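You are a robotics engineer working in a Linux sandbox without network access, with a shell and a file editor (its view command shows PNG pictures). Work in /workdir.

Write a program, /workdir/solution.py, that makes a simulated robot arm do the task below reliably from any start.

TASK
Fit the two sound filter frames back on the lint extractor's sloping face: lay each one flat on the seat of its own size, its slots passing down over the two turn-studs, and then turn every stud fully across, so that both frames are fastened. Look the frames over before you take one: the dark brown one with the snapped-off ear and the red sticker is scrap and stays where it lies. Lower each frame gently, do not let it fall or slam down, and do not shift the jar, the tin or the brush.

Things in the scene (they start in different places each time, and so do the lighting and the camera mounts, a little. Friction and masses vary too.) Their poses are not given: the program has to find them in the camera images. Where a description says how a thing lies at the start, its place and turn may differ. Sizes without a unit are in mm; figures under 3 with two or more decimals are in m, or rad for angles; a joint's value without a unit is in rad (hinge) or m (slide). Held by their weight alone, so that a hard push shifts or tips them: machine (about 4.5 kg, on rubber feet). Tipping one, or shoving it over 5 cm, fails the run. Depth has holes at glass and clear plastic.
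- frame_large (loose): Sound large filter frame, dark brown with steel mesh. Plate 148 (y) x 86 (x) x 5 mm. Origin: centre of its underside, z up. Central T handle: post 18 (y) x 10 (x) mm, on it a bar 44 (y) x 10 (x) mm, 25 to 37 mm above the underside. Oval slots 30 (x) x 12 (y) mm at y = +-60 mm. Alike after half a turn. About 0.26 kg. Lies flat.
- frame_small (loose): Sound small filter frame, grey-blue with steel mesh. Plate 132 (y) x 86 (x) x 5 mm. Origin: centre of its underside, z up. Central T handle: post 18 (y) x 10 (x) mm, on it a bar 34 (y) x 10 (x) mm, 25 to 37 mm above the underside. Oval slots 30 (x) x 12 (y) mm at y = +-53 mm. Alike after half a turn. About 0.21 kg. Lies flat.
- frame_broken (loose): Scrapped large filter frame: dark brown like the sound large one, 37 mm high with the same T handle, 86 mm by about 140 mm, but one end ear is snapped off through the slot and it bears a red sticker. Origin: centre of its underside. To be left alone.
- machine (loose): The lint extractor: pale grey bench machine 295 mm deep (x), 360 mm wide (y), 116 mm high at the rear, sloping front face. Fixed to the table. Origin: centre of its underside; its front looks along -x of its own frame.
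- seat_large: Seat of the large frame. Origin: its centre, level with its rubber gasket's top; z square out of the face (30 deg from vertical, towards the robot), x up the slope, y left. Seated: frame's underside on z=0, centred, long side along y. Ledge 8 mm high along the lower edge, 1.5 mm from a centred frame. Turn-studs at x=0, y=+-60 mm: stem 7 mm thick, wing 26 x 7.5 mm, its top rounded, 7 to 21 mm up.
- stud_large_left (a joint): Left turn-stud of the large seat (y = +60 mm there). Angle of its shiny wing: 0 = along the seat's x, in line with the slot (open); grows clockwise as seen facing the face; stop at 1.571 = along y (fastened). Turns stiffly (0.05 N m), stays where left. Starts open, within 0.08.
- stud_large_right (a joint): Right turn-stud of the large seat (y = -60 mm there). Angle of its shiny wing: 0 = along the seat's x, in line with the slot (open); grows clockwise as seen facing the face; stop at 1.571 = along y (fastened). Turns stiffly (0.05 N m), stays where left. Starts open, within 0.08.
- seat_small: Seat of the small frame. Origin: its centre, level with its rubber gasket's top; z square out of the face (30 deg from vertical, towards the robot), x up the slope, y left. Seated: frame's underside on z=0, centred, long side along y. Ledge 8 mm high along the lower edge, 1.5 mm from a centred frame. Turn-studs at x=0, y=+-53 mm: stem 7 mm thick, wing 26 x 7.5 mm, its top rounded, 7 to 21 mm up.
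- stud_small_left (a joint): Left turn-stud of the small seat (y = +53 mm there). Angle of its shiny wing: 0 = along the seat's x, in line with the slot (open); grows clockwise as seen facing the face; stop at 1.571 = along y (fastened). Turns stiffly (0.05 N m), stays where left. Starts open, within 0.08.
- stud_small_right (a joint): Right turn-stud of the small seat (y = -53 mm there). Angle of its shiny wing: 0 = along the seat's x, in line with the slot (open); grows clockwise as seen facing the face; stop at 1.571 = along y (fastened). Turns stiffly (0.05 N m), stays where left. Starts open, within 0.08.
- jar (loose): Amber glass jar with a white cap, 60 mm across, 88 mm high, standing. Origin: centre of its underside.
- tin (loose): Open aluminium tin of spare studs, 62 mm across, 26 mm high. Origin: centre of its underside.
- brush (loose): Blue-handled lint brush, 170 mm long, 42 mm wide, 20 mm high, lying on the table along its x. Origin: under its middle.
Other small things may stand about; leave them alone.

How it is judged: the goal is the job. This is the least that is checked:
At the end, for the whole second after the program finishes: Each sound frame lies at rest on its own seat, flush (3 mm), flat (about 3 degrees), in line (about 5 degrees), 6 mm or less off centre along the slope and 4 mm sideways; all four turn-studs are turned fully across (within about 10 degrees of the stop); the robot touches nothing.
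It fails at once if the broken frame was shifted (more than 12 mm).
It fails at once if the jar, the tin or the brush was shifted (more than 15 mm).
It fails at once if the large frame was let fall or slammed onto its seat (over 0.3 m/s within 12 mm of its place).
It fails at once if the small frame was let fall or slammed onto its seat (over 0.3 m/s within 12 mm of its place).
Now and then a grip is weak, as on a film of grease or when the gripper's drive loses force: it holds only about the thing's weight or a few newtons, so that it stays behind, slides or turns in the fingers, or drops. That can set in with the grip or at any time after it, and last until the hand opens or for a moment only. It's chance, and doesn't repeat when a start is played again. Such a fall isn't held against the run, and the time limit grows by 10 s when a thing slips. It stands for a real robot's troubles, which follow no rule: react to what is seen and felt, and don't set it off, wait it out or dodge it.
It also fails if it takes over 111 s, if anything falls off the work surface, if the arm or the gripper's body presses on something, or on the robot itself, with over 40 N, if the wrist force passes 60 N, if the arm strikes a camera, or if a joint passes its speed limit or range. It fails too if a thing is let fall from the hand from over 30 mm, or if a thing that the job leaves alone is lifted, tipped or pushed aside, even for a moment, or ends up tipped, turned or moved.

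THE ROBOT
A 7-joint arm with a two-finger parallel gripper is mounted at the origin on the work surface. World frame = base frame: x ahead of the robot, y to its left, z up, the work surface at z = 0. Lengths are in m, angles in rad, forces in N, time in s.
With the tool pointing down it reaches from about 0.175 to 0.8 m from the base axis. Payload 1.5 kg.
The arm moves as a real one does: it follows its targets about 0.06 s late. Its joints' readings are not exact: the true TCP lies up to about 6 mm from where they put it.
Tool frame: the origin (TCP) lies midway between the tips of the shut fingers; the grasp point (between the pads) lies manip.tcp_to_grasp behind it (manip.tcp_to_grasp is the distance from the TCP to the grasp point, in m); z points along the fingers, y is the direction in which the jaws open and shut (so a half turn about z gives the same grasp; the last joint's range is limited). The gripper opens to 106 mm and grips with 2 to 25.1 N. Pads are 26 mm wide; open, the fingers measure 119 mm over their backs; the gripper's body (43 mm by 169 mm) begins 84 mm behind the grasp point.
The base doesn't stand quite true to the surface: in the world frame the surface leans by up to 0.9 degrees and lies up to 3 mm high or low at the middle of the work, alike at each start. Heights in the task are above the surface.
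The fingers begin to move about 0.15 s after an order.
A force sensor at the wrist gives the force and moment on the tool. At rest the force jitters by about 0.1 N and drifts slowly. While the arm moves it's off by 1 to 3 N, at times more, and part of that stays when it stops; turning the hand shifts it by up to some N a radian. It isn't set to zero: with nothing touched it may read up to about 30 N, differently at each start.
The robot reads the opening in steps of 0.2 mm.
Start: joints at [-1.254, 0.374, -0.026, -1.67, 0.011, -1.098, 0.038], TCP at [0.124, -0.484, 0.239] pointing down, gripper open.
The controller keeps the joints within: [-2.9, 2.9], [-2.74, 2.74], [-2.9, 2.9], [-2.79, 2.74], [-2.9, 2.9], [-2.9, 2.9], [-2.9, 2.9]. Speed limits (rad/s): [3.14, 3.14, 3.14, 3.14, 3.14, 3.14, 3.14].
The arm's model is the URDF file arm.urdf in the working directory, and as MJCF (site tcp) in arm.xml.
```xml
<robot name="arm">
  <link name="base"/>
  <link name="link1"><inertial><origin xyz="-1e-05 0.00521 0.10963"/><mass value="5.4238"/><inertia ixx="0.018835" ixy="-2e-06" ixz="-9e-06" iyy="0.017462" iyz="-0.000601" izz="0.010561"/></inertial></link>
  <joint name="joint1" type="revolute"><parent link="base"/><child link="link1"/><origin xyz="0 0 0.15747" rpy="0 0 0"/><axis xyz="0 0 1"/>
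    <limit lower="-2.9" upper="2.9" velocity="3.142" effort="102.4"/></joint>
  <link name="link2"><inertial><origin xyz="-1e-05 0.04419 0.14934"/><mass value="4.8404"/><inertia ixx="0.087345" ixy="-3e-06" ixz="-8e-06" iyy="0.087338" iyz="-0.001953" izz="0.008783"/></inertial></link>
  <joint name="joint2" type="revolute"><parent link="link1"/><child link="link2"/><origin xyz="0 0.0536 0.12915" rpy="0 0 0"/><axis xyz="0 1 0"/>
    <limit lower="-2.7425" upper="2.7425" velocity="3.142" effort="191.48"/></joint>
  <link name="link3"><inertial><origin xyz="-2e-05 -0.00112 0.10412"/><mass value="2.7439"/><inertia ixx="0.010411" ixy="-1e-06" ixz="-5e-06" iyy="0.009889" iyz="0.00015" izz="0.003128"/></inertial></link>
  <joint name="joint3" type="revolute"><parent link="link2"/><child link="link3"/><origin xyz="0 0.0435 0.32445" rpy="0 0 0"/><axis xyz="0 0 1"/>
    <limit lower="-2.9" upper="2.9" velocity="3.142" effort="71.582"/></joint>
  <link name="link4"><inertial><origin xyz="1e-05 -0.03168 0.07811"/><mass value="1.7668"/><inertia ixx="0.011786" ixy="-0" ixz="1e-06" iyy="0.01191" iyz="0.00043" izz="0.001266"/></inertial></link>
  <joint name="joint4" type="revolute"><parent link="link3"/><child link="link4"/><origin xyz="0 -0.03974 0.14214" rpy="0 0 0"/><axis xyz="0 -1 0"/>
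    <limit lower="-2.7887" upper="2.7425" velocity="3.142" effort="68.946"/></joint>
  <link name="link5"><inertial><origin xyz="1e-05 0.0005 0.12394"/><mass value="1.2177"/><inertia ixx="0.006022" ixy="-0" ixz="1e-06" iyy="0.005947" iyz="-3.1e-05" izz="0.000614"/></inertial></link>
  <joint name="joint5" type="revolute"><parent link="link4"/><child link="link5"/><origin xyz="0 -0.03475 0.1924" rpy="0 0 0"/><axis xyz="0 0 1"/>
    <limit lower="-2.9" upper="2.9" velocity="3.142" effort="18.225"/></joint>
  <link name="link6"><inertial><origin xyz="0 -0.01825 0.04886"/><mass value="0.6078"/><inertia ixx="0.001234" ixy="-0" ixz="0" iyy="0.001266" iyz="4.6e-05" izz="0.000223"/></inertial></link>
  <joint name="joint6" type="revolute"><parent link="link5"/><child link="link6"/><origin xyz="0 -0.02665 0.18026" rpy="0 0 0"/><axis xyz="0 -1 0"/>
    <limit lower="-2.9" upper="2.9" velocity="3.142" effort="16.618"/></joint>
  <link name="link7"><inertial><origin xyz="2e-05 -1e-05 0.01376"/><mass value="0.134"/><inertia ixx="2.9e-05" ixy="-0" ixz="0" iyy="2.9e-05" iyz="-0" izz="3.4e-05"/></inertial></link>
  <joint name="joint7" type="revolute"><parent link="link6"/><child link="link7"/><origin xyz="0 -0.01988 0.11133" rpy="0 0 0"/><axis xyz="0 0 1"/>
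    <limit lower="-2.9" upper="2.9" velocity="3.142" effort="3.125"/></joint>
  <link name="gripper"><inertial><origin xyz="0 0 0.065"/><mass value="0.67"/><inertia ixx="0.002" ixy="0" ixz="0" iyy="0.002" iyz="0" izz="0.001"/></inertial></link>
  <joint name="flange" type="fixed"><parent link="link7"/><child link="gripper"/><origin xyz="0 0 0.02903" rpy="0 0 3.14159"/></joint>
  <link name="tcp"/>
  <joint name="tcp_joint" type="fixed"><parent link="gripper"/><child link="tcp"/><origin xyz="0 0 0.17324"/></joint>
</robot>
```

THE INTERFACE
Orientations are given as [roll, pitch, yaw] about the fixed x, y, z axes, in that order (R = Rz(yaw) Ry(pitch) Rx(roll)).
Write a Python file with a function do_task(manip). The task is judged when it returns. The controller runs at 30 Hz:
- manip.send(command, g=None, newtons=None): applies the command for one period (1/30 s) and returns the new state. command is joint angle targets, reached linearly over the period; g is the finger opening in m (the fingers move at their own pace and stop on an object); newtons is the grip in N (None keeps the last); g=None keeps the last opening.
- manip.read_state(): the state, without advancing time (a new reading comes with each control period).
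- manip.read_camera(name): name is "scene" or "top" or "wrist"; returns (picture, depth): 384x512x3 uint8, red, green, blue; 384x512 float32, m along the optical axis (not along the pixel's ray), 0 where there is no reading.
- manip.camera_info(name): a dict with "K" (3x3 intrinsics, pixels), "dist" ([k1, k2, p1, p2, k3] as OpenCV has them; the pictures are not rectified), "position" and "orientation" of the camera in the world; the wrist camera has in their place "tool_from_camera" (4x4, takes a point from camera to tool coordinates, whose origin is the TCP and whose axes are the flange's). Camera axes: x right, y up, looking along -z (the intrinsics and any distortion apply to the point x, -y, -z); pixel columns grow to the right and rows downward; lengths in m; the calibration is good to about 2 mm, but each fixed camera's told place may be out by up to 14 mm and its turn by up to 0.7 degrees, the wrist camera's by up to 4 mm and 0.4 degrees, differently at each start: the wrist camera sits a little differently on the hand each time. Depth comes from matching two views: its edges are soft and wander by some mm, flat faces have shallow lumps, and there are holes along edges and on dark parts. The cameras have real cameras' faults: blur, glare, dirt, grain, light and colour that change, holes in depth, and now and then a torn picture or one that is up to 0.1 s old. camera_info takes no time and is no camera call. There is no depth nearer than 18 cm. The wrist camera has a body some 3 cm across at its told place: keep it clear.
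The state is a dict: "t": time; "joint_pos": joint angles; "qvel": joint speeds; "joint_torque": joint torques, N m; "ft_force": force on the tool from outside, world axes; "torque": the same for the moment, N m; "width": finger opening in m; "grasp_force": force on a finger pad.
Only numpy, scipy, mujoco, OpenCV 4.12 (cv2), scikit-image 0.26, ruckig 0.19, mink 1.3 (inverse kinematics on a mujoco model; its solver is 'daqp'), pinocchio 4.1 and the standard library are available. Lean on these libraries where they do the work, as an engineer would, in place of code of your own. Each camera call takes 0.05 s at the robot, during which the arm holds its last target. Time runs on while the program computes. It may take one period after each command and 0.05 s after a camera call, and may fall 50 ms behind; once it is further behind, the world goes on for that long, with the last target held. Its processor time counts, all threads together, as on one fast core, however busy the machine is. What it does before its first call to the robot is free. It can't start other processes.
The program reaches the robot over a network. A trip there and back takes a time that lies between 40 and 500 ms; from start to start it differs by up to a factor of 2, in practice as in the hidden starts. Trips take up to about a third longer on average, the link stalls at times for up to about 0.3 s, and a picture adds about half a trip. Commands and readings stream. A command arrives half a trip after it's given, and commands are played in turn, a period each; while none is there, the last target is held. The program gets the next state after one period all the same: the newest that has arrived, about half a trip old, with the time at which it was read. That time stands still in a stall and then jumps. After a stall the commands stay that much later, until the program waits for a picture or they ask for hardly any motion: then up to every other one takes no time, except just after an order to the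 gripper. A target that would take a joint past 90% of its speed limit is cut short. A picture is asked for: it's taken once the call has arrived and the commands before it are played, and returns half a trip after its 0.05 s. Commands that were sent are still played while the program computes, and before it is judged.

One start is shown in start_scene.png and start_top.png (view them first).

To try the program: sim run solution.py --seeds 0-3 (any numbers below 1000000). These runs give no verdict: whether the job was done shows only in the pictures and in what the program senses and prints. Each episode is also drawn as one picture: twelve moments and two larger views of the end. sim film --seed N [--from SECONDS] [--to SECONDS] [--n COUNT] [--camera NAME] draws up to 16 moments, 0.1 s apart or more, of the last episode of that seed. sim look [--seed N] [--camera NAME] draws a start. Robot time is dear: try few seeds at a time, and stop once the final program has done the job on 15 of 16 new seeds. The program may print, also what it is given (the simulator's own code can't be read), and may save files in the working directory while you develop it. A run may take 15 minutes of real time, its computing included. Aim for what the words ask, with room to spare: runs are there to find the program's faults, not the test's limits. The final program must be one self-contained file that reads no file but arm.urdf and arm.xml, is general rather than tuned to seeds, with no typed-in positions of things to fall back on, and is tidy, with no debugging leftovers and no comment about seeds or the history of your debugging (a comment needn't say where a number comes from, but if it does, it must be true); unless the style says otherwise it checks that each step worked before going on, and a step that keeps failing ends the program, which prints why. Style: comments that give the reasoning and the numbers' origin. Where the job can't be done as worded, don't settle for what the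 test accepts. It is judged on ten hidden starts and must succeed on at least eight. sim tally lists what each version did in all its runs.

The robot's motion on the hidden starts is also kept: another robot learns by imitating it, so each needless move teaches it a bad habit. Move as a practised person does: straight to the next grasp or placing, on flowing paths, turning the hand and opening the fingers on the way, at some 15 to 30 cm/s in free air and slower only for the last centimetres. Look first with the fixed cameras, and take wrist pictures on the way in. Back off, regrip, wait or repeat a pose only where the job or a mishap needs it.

View /workdir/start_scene.png

View /workdir/start_top.png

```bash
cd /workdir; ls -la; cat arm.xml; sim --help; sim run --help; nproc; python -V
```

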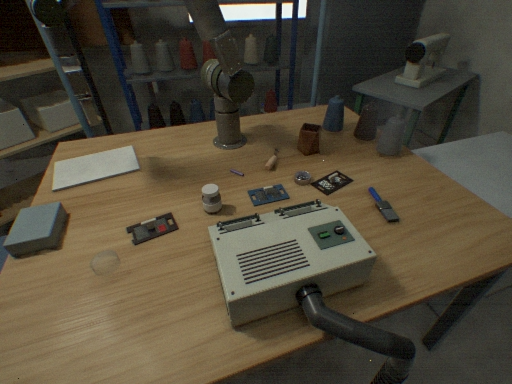

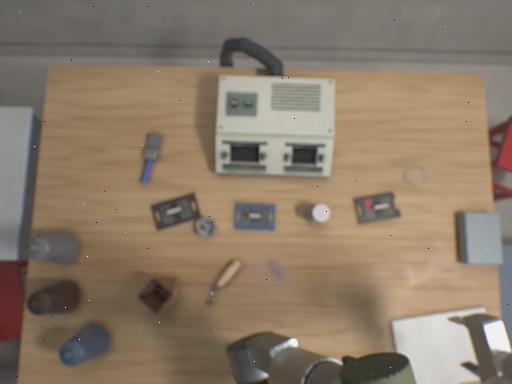

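```text
total 552
drwxr-xr-x  3 agent agent   4096 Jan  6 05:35 .
drwxr-xr-x 23 root  root    4096 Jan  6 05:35 ..
-rw-r--r--  1 agent agent   3473 Jan  1  1970 arm.urdf
-rw-r--r--  1 agent agent   2411 Jan  1  1970 arm.xml
drwxr-xr-x  2 agent agent   4096 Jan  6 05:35 pics
-rw-r--r--  1 agent agent 313229 Jan  1  1970 start_scene.png
-rw-r--r--  1 agent agent 228734 Jan  1  1970 start_top.png
<mujoco model="arm">
  <compiler angle="radian" eulerseq="XYZ"/>
  <worldbody>
    <body name="link1" pos="0 0 0.15747" euler="0 0 0">
      <joint name="joint1" axis="0 0 1" range="-2.9 2.9" armature="1.29"/>
      <inertial pos="-1e-05 0.00521 0.10963" mass="5.4238" fullinertia="0.018835 0.017462 0.010561 -2e-06 -9e-06 -0.000601"/>
      <body name="link2" pos="0 0.0536 0.12915" euler="0 0 0">
        <joint name="joint2" axis="0 1 0" range="-2.7425 2.7425" armature="3.12"/>
        <inertial pos="-1e-05 0.04419 0.14934" mass="4.8404" fullinertia="0.087345 0.087338 0.008783 -3e-06 -8e-06 -0.001953"/>
        <body name="link3" pos="0 0.0435 0.32445" euler="0 0 0">
          <joint name="joint3" axis="0 0 1" range="-2.9 2.9" armature="0.628"/>
          <inertial pos="-2e-05 -0.00112 0.10412" mass="2.7439" fullinertia="0.010411 0.009889 0.003128 -1e-06 -5e-06 0.00015"/>
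          <body name="link4" pos="0 -0.03974 0.14214" euler="0 0 0">
            <joint name="joint4" axis="0 -1 0" range="-2.7887 2.7425" armature="0.602"/>
            <inertial pos="1e-05 -0.03168 0.07811" mass="1.7668" fullinertia="0.011786 0.01191 0.001266 -0 1e-06 0.00043"/>
            <body name="link5" pos="0 -0.03475 0.1924" euler="0 0 0">
              <joint name="joint5" axis="0 0 1" range="-2.9 2.9" armature="0.112"/>
              <inertial pos="1e-05 0.0005 0.12394" mass="1.2177" fullinertia="0.006022 0.005947 0.000614 -0 1e-06 -3.1e-05"/>
              <body name="link6" pos="0 -0.02665 0.18026" euler="0 0 0">
                <joint name="joint6" axis="0 -1 0" range="-2.9 2.9" armature="0.106"/>
                <inertial pos="0 -0.01825 0.04886" mass="0.6078" fullinertia="0.001234 0.001266 0.000223 -0 0 4.6e-05"/>
                <body name="link7" pos="0 -0.01988 0.11133" euler="0 0 0">
                  <joint name="joint7" axis="0 0 1" range="-2.9 2.9" armature="0.00628"/>
                  <inertial pos="2e-05 -1e-05 0.01376" mass="0.134" fullinertia="2.9e-05 2.9e-05 3.4e-05 -0 0 -0"/>
                  <body name="gripper" pos="0 0 0.02903" euler="0 0 3.14159">
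                    <inertial pos="0 0 0.065" mass="0.67" diaginertia="0.002 0.002 0.001"/>
                    <site name="tcp" pos="0 0 0.17324"/>
                  </body>
                </body>
              </body>
            </body>
          </body>
        </body>
      </body>
    </body>
  </worldbody>
</mujoco>usage: sim [-h] {run,look,film,tally} ...

positional arguments:
  {run,look,film,tally}

options:
  -h, --help            show this help message and exit
usage: sim run [-h] [--seeds SEEDS] [--film] program

positional arguments:
  program

options:
  -h, --help     show this help message and exit
  --seeds SEEDS
  --film
4
Python 3.13.15
```

```bash
cd /workdir; sim look --help; sim film --help; mkdir -p data; cat > probe.py <<'E'
import numpy as np, pickle, time, os
def do_task(m):
    out={}
    s=m.read_state(); print(s); print(m.tcp_to_grasp, [a for a in dir(m) if not a.startswith('_')])
    for c in ("top","scene","wrist"):
        t=m.read_state()['t']
        out[c]=(m.camera_info(c),)+tuple(m.read_camera(c))
        print(c,out[c][0],t,m.read_state()['t'])
    out['top2']=m.read_camera('top')
    out['s']=s
    n=len([f for f in os.listdir('data') if f.startswith('p')])
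    pickle.dump(out,open('data/p%d_%d.pkl'%(n,int(abs(s['ft_force'][0])*1000)),'wb'))
E
sim run probe.py --seeds 0-3; ls data pics
```

```text
usage: sim look [-h] [--seed SEED] [--camera CAMERA]

options:
  -h, --help       show this help message and exit
  --seed SEED
  --camera CAMERA
usage: sim film [-h] [--seed SEED] [--from START] [--to STOP] [--n N]
                [--camera CAMERA]

options:
  -h, --help       show this help message and exit
  --seed SEED
  --from START
  --to STOP
  --n N
  --camera CAMERA
seed 0: ran (2.54 s)
  peaks (forces smoothed over 0.04 s; joint_speed as a share of its limit): {'wrist_N': 0.09, 'joint_speed': 0.0}
  printed:
    {'t': 0.0, 'joint_pos': array([-1.25381923,  0.3738164 , -0.02532128, -1.66968529,  0.0126713 ,
           -1.09858569,  0.03782995]), 'qvel': array([-3.68585606e-03, -7.75738522e-04, -2.96852638e-03, -2.03327784e-05,
           -3.74828244e-05,  4.11693798e-03, -3.30632362e-05]), 'joint_torque': array([ 2.89871754e-01, -2.60532196e+01, -1.53403758e+00,  1.05091697e+01,
           -6.34818055e-01,  2.54061975e-02,  1.08853503e-02]), 'ft_force': array([  4.06838944,   7.76327526, -12.99990255]), 'torque': array([ 0.26733137, -0.01650667,  0.07164235]), 'grasp_force': 0.0, 'width': 0.105957}
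    0.0115 ['MotionError', 'camera_info', 'read_camera', 'read_state', 'send', 'tcp_to_grasp']
    top {'K': array([[370.96533333,   0.        , 257.036     ],
           [  0.        , 371.09866667, 191.57466667],
           [  0.        ,   0.        ,   1.        ]]), 'dist': array([ 8.700e-03, -5.664e-02, -3.500e-04,  8.000e-05,  3.764e-02]), 'position': array([0.34312214, 0.01642281, 1.203214  ]), 'orientation': array([ 0.16578254, -0.01299998, -1.58373977])} 0.0 0.225
    scene {'K': array([[277.776     ,   0.        , 269.65466667],
           [  0.        , 277.776     , 194.47066667],
           [  0.        ,   0.        ,   1.        ]]), 'dist': array([0., 0., 0., 0., 0.]), 'position': array([ 1.15669215, -0.23725162,  0.63854457]), 'orientation': array([0.88775124, 0.00567151, 1.19367333])} 0.225 0.5417
    wrist {'K': array([[309.88 ,   0.   , 263.3  ],
           [  0.   , 309.456, 194.42 ],
           [  0.   ,   0.   ,   1.   ]]), 'dist': array([-0.05678,  0.06827, -0.00022,  0.00083, -0.02181]), 'tool_from_camera': array([[-9.49026627e-06,  9.54890140e-01,  2.96959290e-01,
             8.03868770e-02],
           [ 9.99999870e-01, -1.42296340e-04,  4.89520422e-04,
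            -4.52751741e-03],
           [ 5.09694444e-04,  2.96959256e-01, -9.54890015e-01,
            -1.52197074e-01],
           [ 0.00000000e+00,  0.00000000e+00,  0.00000000e+00,
             1.00000000e+00]])} 0.5417 0.85
seed 1: ran (2.18 s)
  peaks (forces smoothed over 0.04 s; joint_speed as a share of its limit): {'wrist_N': 0.09, 'joint_speed': 0.0}
  printed:
    {'t': 0.0, 'joint_pos': array([-1.25380228,  0.37383193, -0.02534492, -1.66970217,  0.01267609,
           -1.09854085,  0.03779644]), 'qvel': array([-3.40812583e-03, -7.04031682e-05,  6.55003928e-04,  1.62270566e-03,
            2.00922680e-04,  2.67530125e-03,  5.11060915e-04]), 'joint_torque': array([ 2.91440066e-01, -2.60415499e+01, -1.52842752e+00,  1.05230612e+01,
           -6.24422808e-01,  2.98881910e-02,  1.07026337e-02]), 'ft_force': array([ 1.14056208, -7.44100475, -3.35328121]), 'torque': array([ 0.02195434, -0.01753846,  0.0274784 ]), 'grasp_force': 0.0, 'width': 0.105957}
    0.0115 ['MotionError', 'camera_info', 'read_camera', 'read_state', 'send', 'tcp_to_grasp']
    top {'K': array([[370.96533333,   0.        , 257.036     ],
           [  0.        , 371.09866667, 191.57466667],
           [  0.        ,   0.        ,   1.        ]]), 'dist': array([ 8.700e-03, -5.664e-02, -3.500e-04,  8.000e-05,  3.764e-02]), 'position': array([0.31582068, 0.03018874, 1.21794373]), 'orientation': array([ 0.17488101, -0.00225522, -1.5904086 ])} 0.0 0.1667
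    scene {'K': array([[277.776     ,   0.        , 269.65466667],
           [  0.        , 277.776     , 194.47066667],
           [  0.        ,   0.        ,   1.        ]]), 'dist': array([0., 0., 0., 0., 0.]), 'position': array([ 1.16263819, -0.25687017,  0.59269545]), 'orientation': array([0.92092535, 0.00175826, 1.16125781])} 0.1667 0.3833
    wrist {'K': array([[309.88 ,   0.   , 263.3  ],
           [  0.   , 309.456, 194.42 ],
           [  0.   ,   0.   ,   1.   ]]), 'dist': array([-0.05678,  0.06827, -0.00022,  0.00083, -0.02181]), 'tool_from_camera': array([[-9.49026627e-06,  9.54890140e-01,  2.96959290e-01,
             8.03873462e-02],
           [ 9.99999870e-01, -1.42296340e-04,  4.89520422e-04,
            -4.53191959e-03],
           [ 5.09694444e-04,  2.96959256e-01, -9.54890015e-01,
            -1.52197412e-01],
           [ 0.00000000e+00,  0.00000000e+00,  0.00000000e+00,
             1.00000000e+00]])} 0.3833 0.6
seed 2: ran (2.19 s)
  peaks (forces smoothed over 0.04 s; joint_speed as a share of its limit): {'wrist_N': 0.09, 'joint_speed': 0.0}
  printed:
    {'t': 0.0, 'joint_pos': array([-1.25377946,  0.37383251, -0.02533402, -1.66968687,  0.01265764,
           -1.09852725,  0.03780774]), 'qvel': array([-6.02670515e-04,  6.87373901e-04, -2.57417250e-04, -1.40494441e-03,
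           -3.35333884e-05,  1.70621708e-03, -7.60266879e-05]), 'joint_torque': array([ 2.89661228e-01, -2.60522614e+01, -1.54586885e+00,  1.05090424e+01,
           -6.31621008e-01,  2.61982054e-02, -1.73730674e-03]), 'ft_force': array([ -0.30468513,  -2.80255944, -11.16682283]), 'torque': array([ 0.0485028 , -0.16624619,  0.03888813]), 'grasp_force': 0.0, 'width': 0.105957}
    0.0115 ['MotionError', 'camera_info', 'read_camera', 'read_state', 'send', 'tcp_to_grasp']
    top {'K': array([[370.96533333,   0.        , 257.036     ],
           [  0.        , 371.09866667, 191.57466667],
           [  0.        ,   0.        ,   1.        ]]), 'dist': array([ 8.700e-03, -5.664e-02, -3.500e-04,  8.000e-05,  3.764e-02]), 'position': array([0.33435788, 0.0434845 , 1.2319113 ]), 'orientation': array([ 0.17300554, -0.03722364, -1.55748246])} 0.0 0.1667
    scene {'K': array([[277.776     ,   0.        , 269.65466667],
           [  0.        , 277.776     , 194.47066667],
           [  0.        ,   0.        ,   1.        ]]), 'dist': array([0., 0., 0., 0., 0.]), 'position': array([ 1.1732873 , -0.22491164,  0.61612321]), 'orientation': array([0.89105177, 0.02548666, 1.20917429])} 0.1667 0.3833
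    wrist {'K': array([[309.88 ,   0.   , 263.3  ],
           [  0.   , 309.456, 194.42 ],
           [  0.   ,   0.   ,   1.   ]]), 'dist': array([-0.05678,  0.06827, -0.00022,  0.00083, -0.02181]), 'tool_from_camera': array([[-9.49026627e-06,  9.54890140e-01,  2.96959290e-01,
             8.03844876e-02],
           [ 9.99999870e-01, -1.42296340e-04,  4.89520422e-04,
            -4.53194486e-03],
           [ 5.09694444e-04,  2.96959256e-01, -9.54890015e-01,
            -1.52200393e-01],
           [ 0.00000000e+00,  0.00000000e+00,  0.00000000e+00,
             1.00000000e+00]])} 0.3833 0.6083
seed 3: ran (2.43 s)
  peaks (forces smoothed over 0.04 s; joint_speed as a share of its limit): {'wrist_N': 0.09, 'joint_speed': 0.0}
  printed:
    {'t': 0.0, 'joint_pos': array([-1.25379591,  0.37382946, -0.02535095, -1.6696888 ,  0.01269891,
           -1.09854979,  0.03781309]), 'qvel': array([-1.59405188e-03,  1.06221314e-03, -1.77040651e-03, -9.62739638e-04,
           -9.53681620e-04,  7.80592947e-05, -3.23703262e-04]), 'joint_torque': array([ 3.01509044e-01, -2.60472780e+01, -1.53977621e+00,  1.04983850e+01,
           -6.31924400e-01,  3.29716090e-02,  1.31381561e-02]), 'ft_force': array([3.67648477, 0.0189774 , 0.40927834]), 'torque': array([-0.00579777, -0.05074371,  0.02477282]), 'grasp_force': 0.0, 'width': 0.105957}
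    0.0115 ['MotionError', 'camera_info', 'read_camera', 'read_state', 'send', 'tcp_to_grasp']
    top {'K': array([[370.96533333,   0.        , 257.036     ],
           [  0.        , 371.09866667, 191.57466667],
           [  0.        ,   0.        ,   1.        ]]), 'dist': array([ 8.700e-03, -5.664e-02, -3.500e-04,  8.000e-05,  3.764e-02]), 'position': array([0.34645188, 0.02717577, 1.23124499]), 'orientation': array([ 0.1393907 , -0.00926148, -1.54728415])} 0.0 0.2083
    scene {'K': array([[277.776     ,   0.        , 269.65466667],
           [  0.        , 277.776     , 194.47066667],
           [  0.        ,   0.        ,   1.        ]]), 'dist': array([0., 0., 0., 0., 0.]), 'position': array([ 1.17512714, -0.2385229 ,  0.6181255 ]), 'orientation': array([0.88724533, 0.0204995 , 1.19909122])} 0.2083 0.4833
    wrist {'K': array([[309.88 ,   0.   , 263.3  ],
           [  0.   , 309.456, 194.42 ],
           [  0.   ,   0.   ,   1.   ]]), 'dist': array([-0.05678,  0.06827, -0.00022,  0.00083, -0.02181]), 'tool_from_camera': array([[-9.49026627e-06,  9.54890140e-01,  2.96959290e-01,
             8.03871512e-02],
           [ 9.99999870e-01, -1.42296340e-04,  4.89520422e-04,
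            -4.52844631e-03],
           [ 5.09694444e-04,  2.96959256e-01, -9.54890015e-01,
            -1.52196962e-01],
           [ 0.00000000e+00,  0.00000000e+00,  0.00000000e+00,
             1.00000000e+00]])} 0.4833 0.7667
4 run
data:
p0_1140.pkl
p1_3676.pkl
p2_304.pkl
p3_4068.pkl

pics:
```

```bash
cd /workdir; ls pics; cat > v.py <<'E'
import pickle,glob,cv2,numpy as np
from scipy.spatial.transform import Rotation as Ro
fs=sorted(glob.glob('data/p*.pkl'))
rows=[]
for f in fs:
    d=pickle.load(open(f,'rb')); info,im,dp=d['top']
    R=Ro.from_euler('xyz',info['orientation']).as_matrix()@np.diag([1,-1,-1])
    v,u=np.mgrid[:384,:512]
    n=cv2.undistortPoints(np.stack([u,v],-1).reshape(-1,1,2).astype(np.float32),info['K'],info['dist']).reshape(384,512,2)
    P=np.dstack([n,np.ones((384,512))])*dp[...,None]@R.T+info['position']
    h=cv2.applyColorMap(np.clip((P[...,2]+.02)/.15*255,0,255).astype(np.uint8),cv2.COLORMAP_TURBO);h[dp==0]=0
    rows.append(cv2.resize(np.hstack([im[...,::-1],h]),None,fx=1,fy=1))
cv2.imwrite('o.png',np.vstack(rows))
cv2.imwrite('o2.png',np.vstack([cv2.resize(np.hstack([r[60:290,100:430],r[60:290,612:942]]),None,fx=2.8,fy=2.8,interpolation=cv2.INTER_CUBIC) for r in rows[:2]]))
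cv2.imwrite('o3.png',np.vstack([np.hstack([pickle.load(open(f,'rb'))[c][1][...,::-1] for c in('scene','wrist')]) for f in fs]))
E
python v.py
```

View /workdir/o.png

View /workdir/o2.png

View /workdir/o3.png

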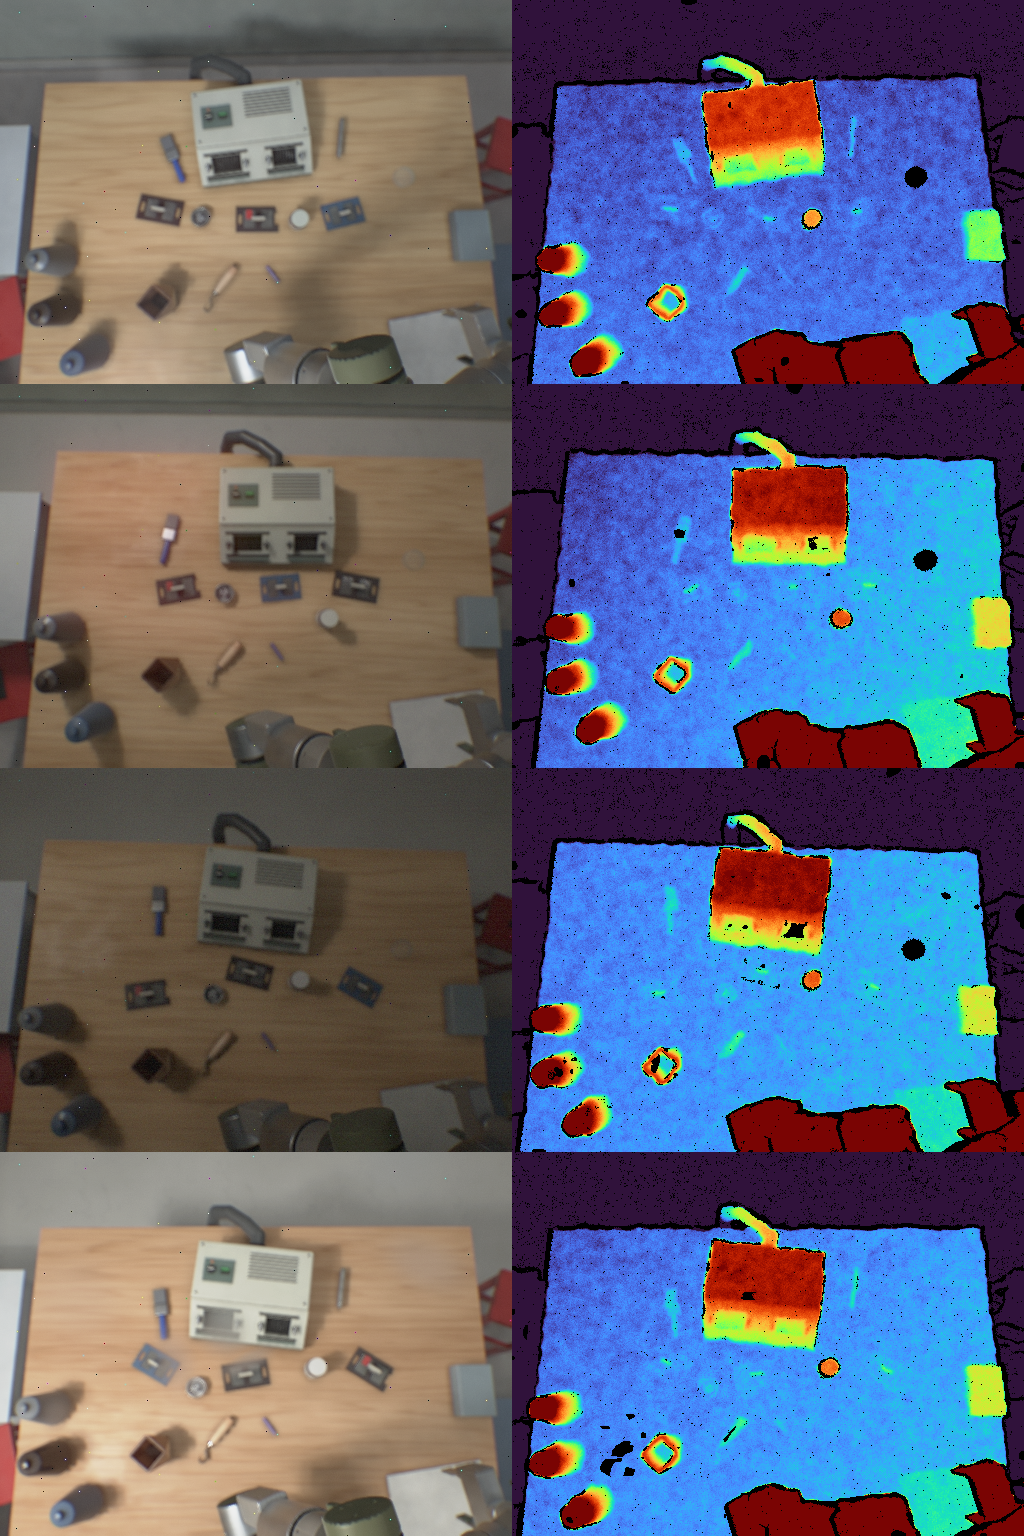

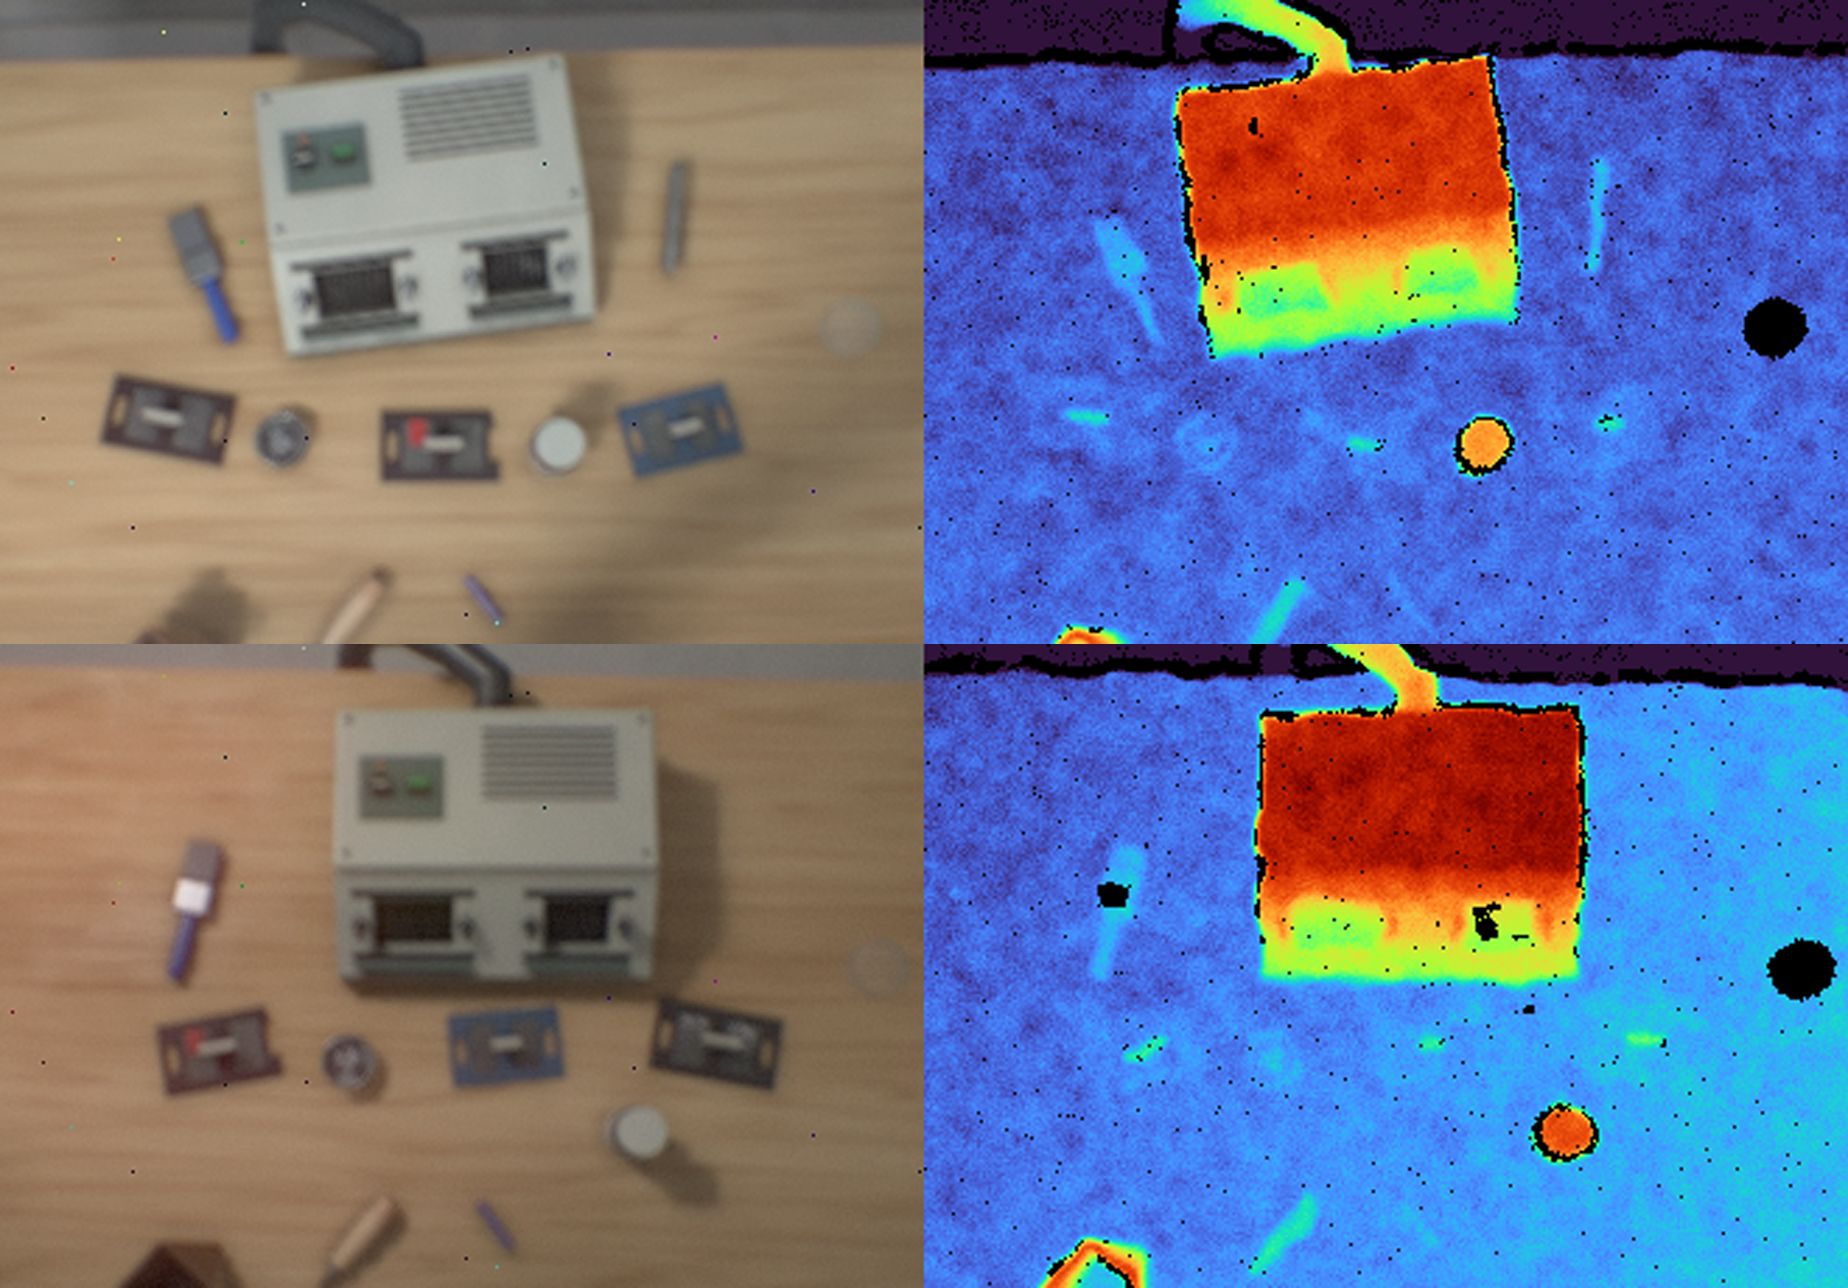

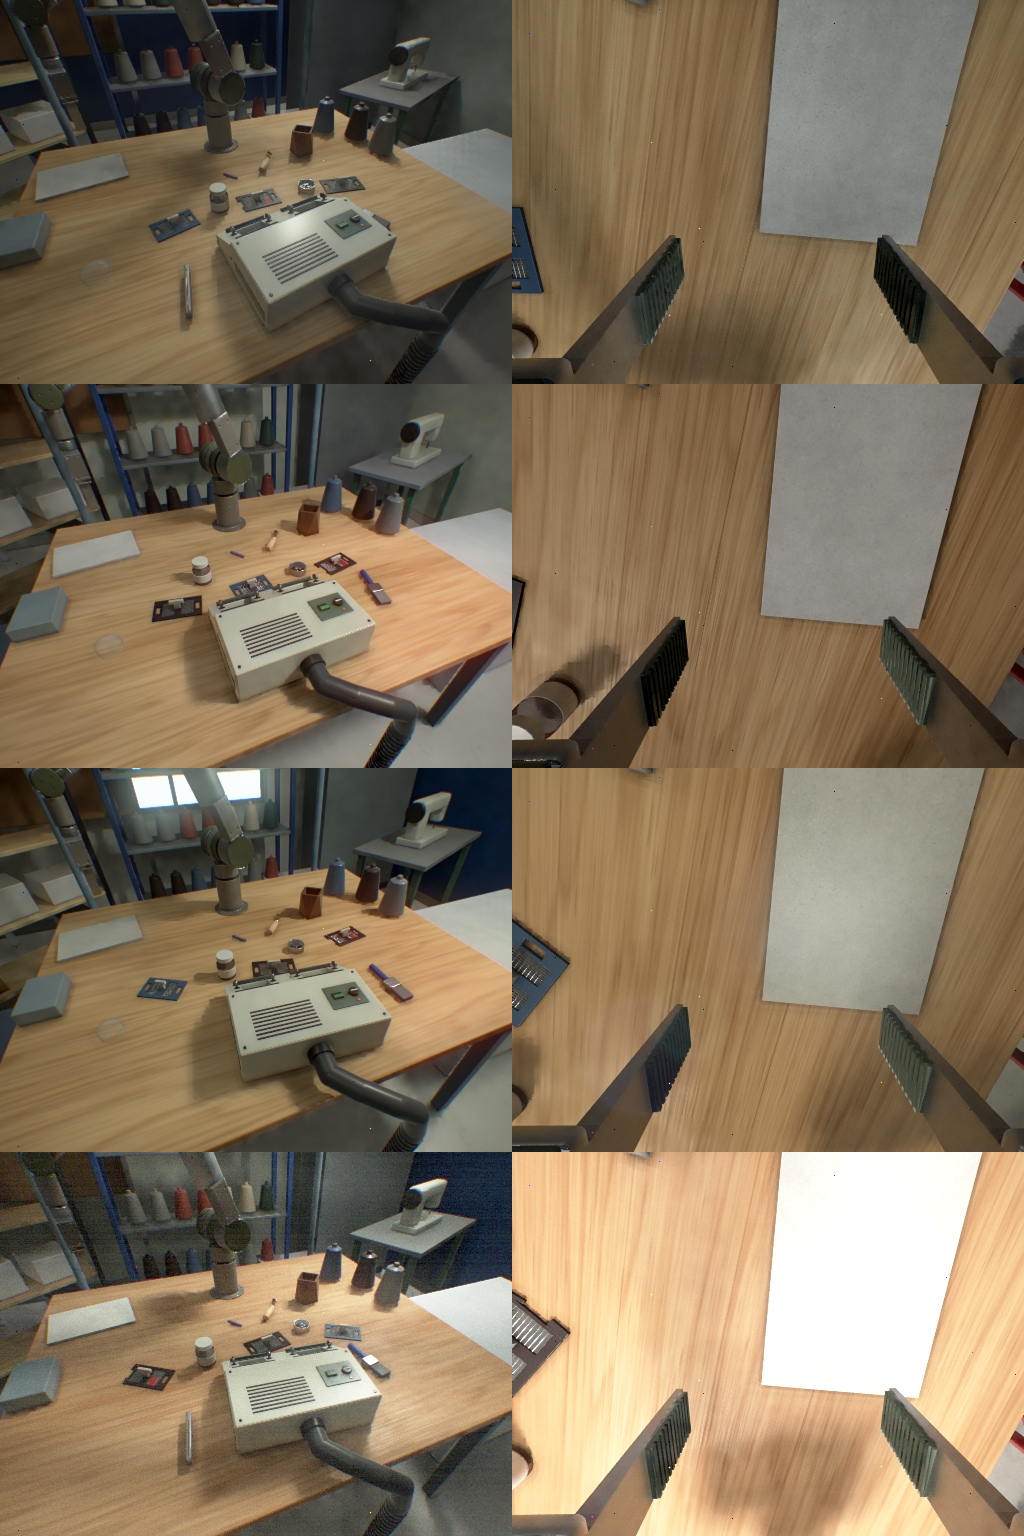

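```bash
cd /workdir; for s in 4 5 6 7 8 9 10 11 12 13 14 15; do sim look --seed $s --camera top; done; ls pics; sim tally
```

```text
picture: /workdir/pics/look_1.png
picture: /workdir/pics/look_2.png
picture: /workdir/pics/look_3.png
picture: /workdir/pics/look_4.png
picture: /workdir/pics/look_5.png
picture: /workdir/pics/look_6.png
picture: /workdir/pics/look_7.png
picture: /workdir/pics/look_8.png
picture: /workdir/pics/look_9.png
picture: /workdir/pics/look_10.png
picture: /workdir/pics/look_11.png
picture: /workdir/pics/look_12.png
look_1.png
look_10.png
look_11.png
look_12.png
look_2.png
look_3.png
look_4.png
look_5.png
look_6.png
look_7.png
look_8.png
look_9.png
version 1, probe.py: 4 runs, on seeds 0-3; peak wrist force 0 N, highest fall 0 mm, largest shift of a thing to be left alone 0 mm
The program as it stands hasn't run.
```

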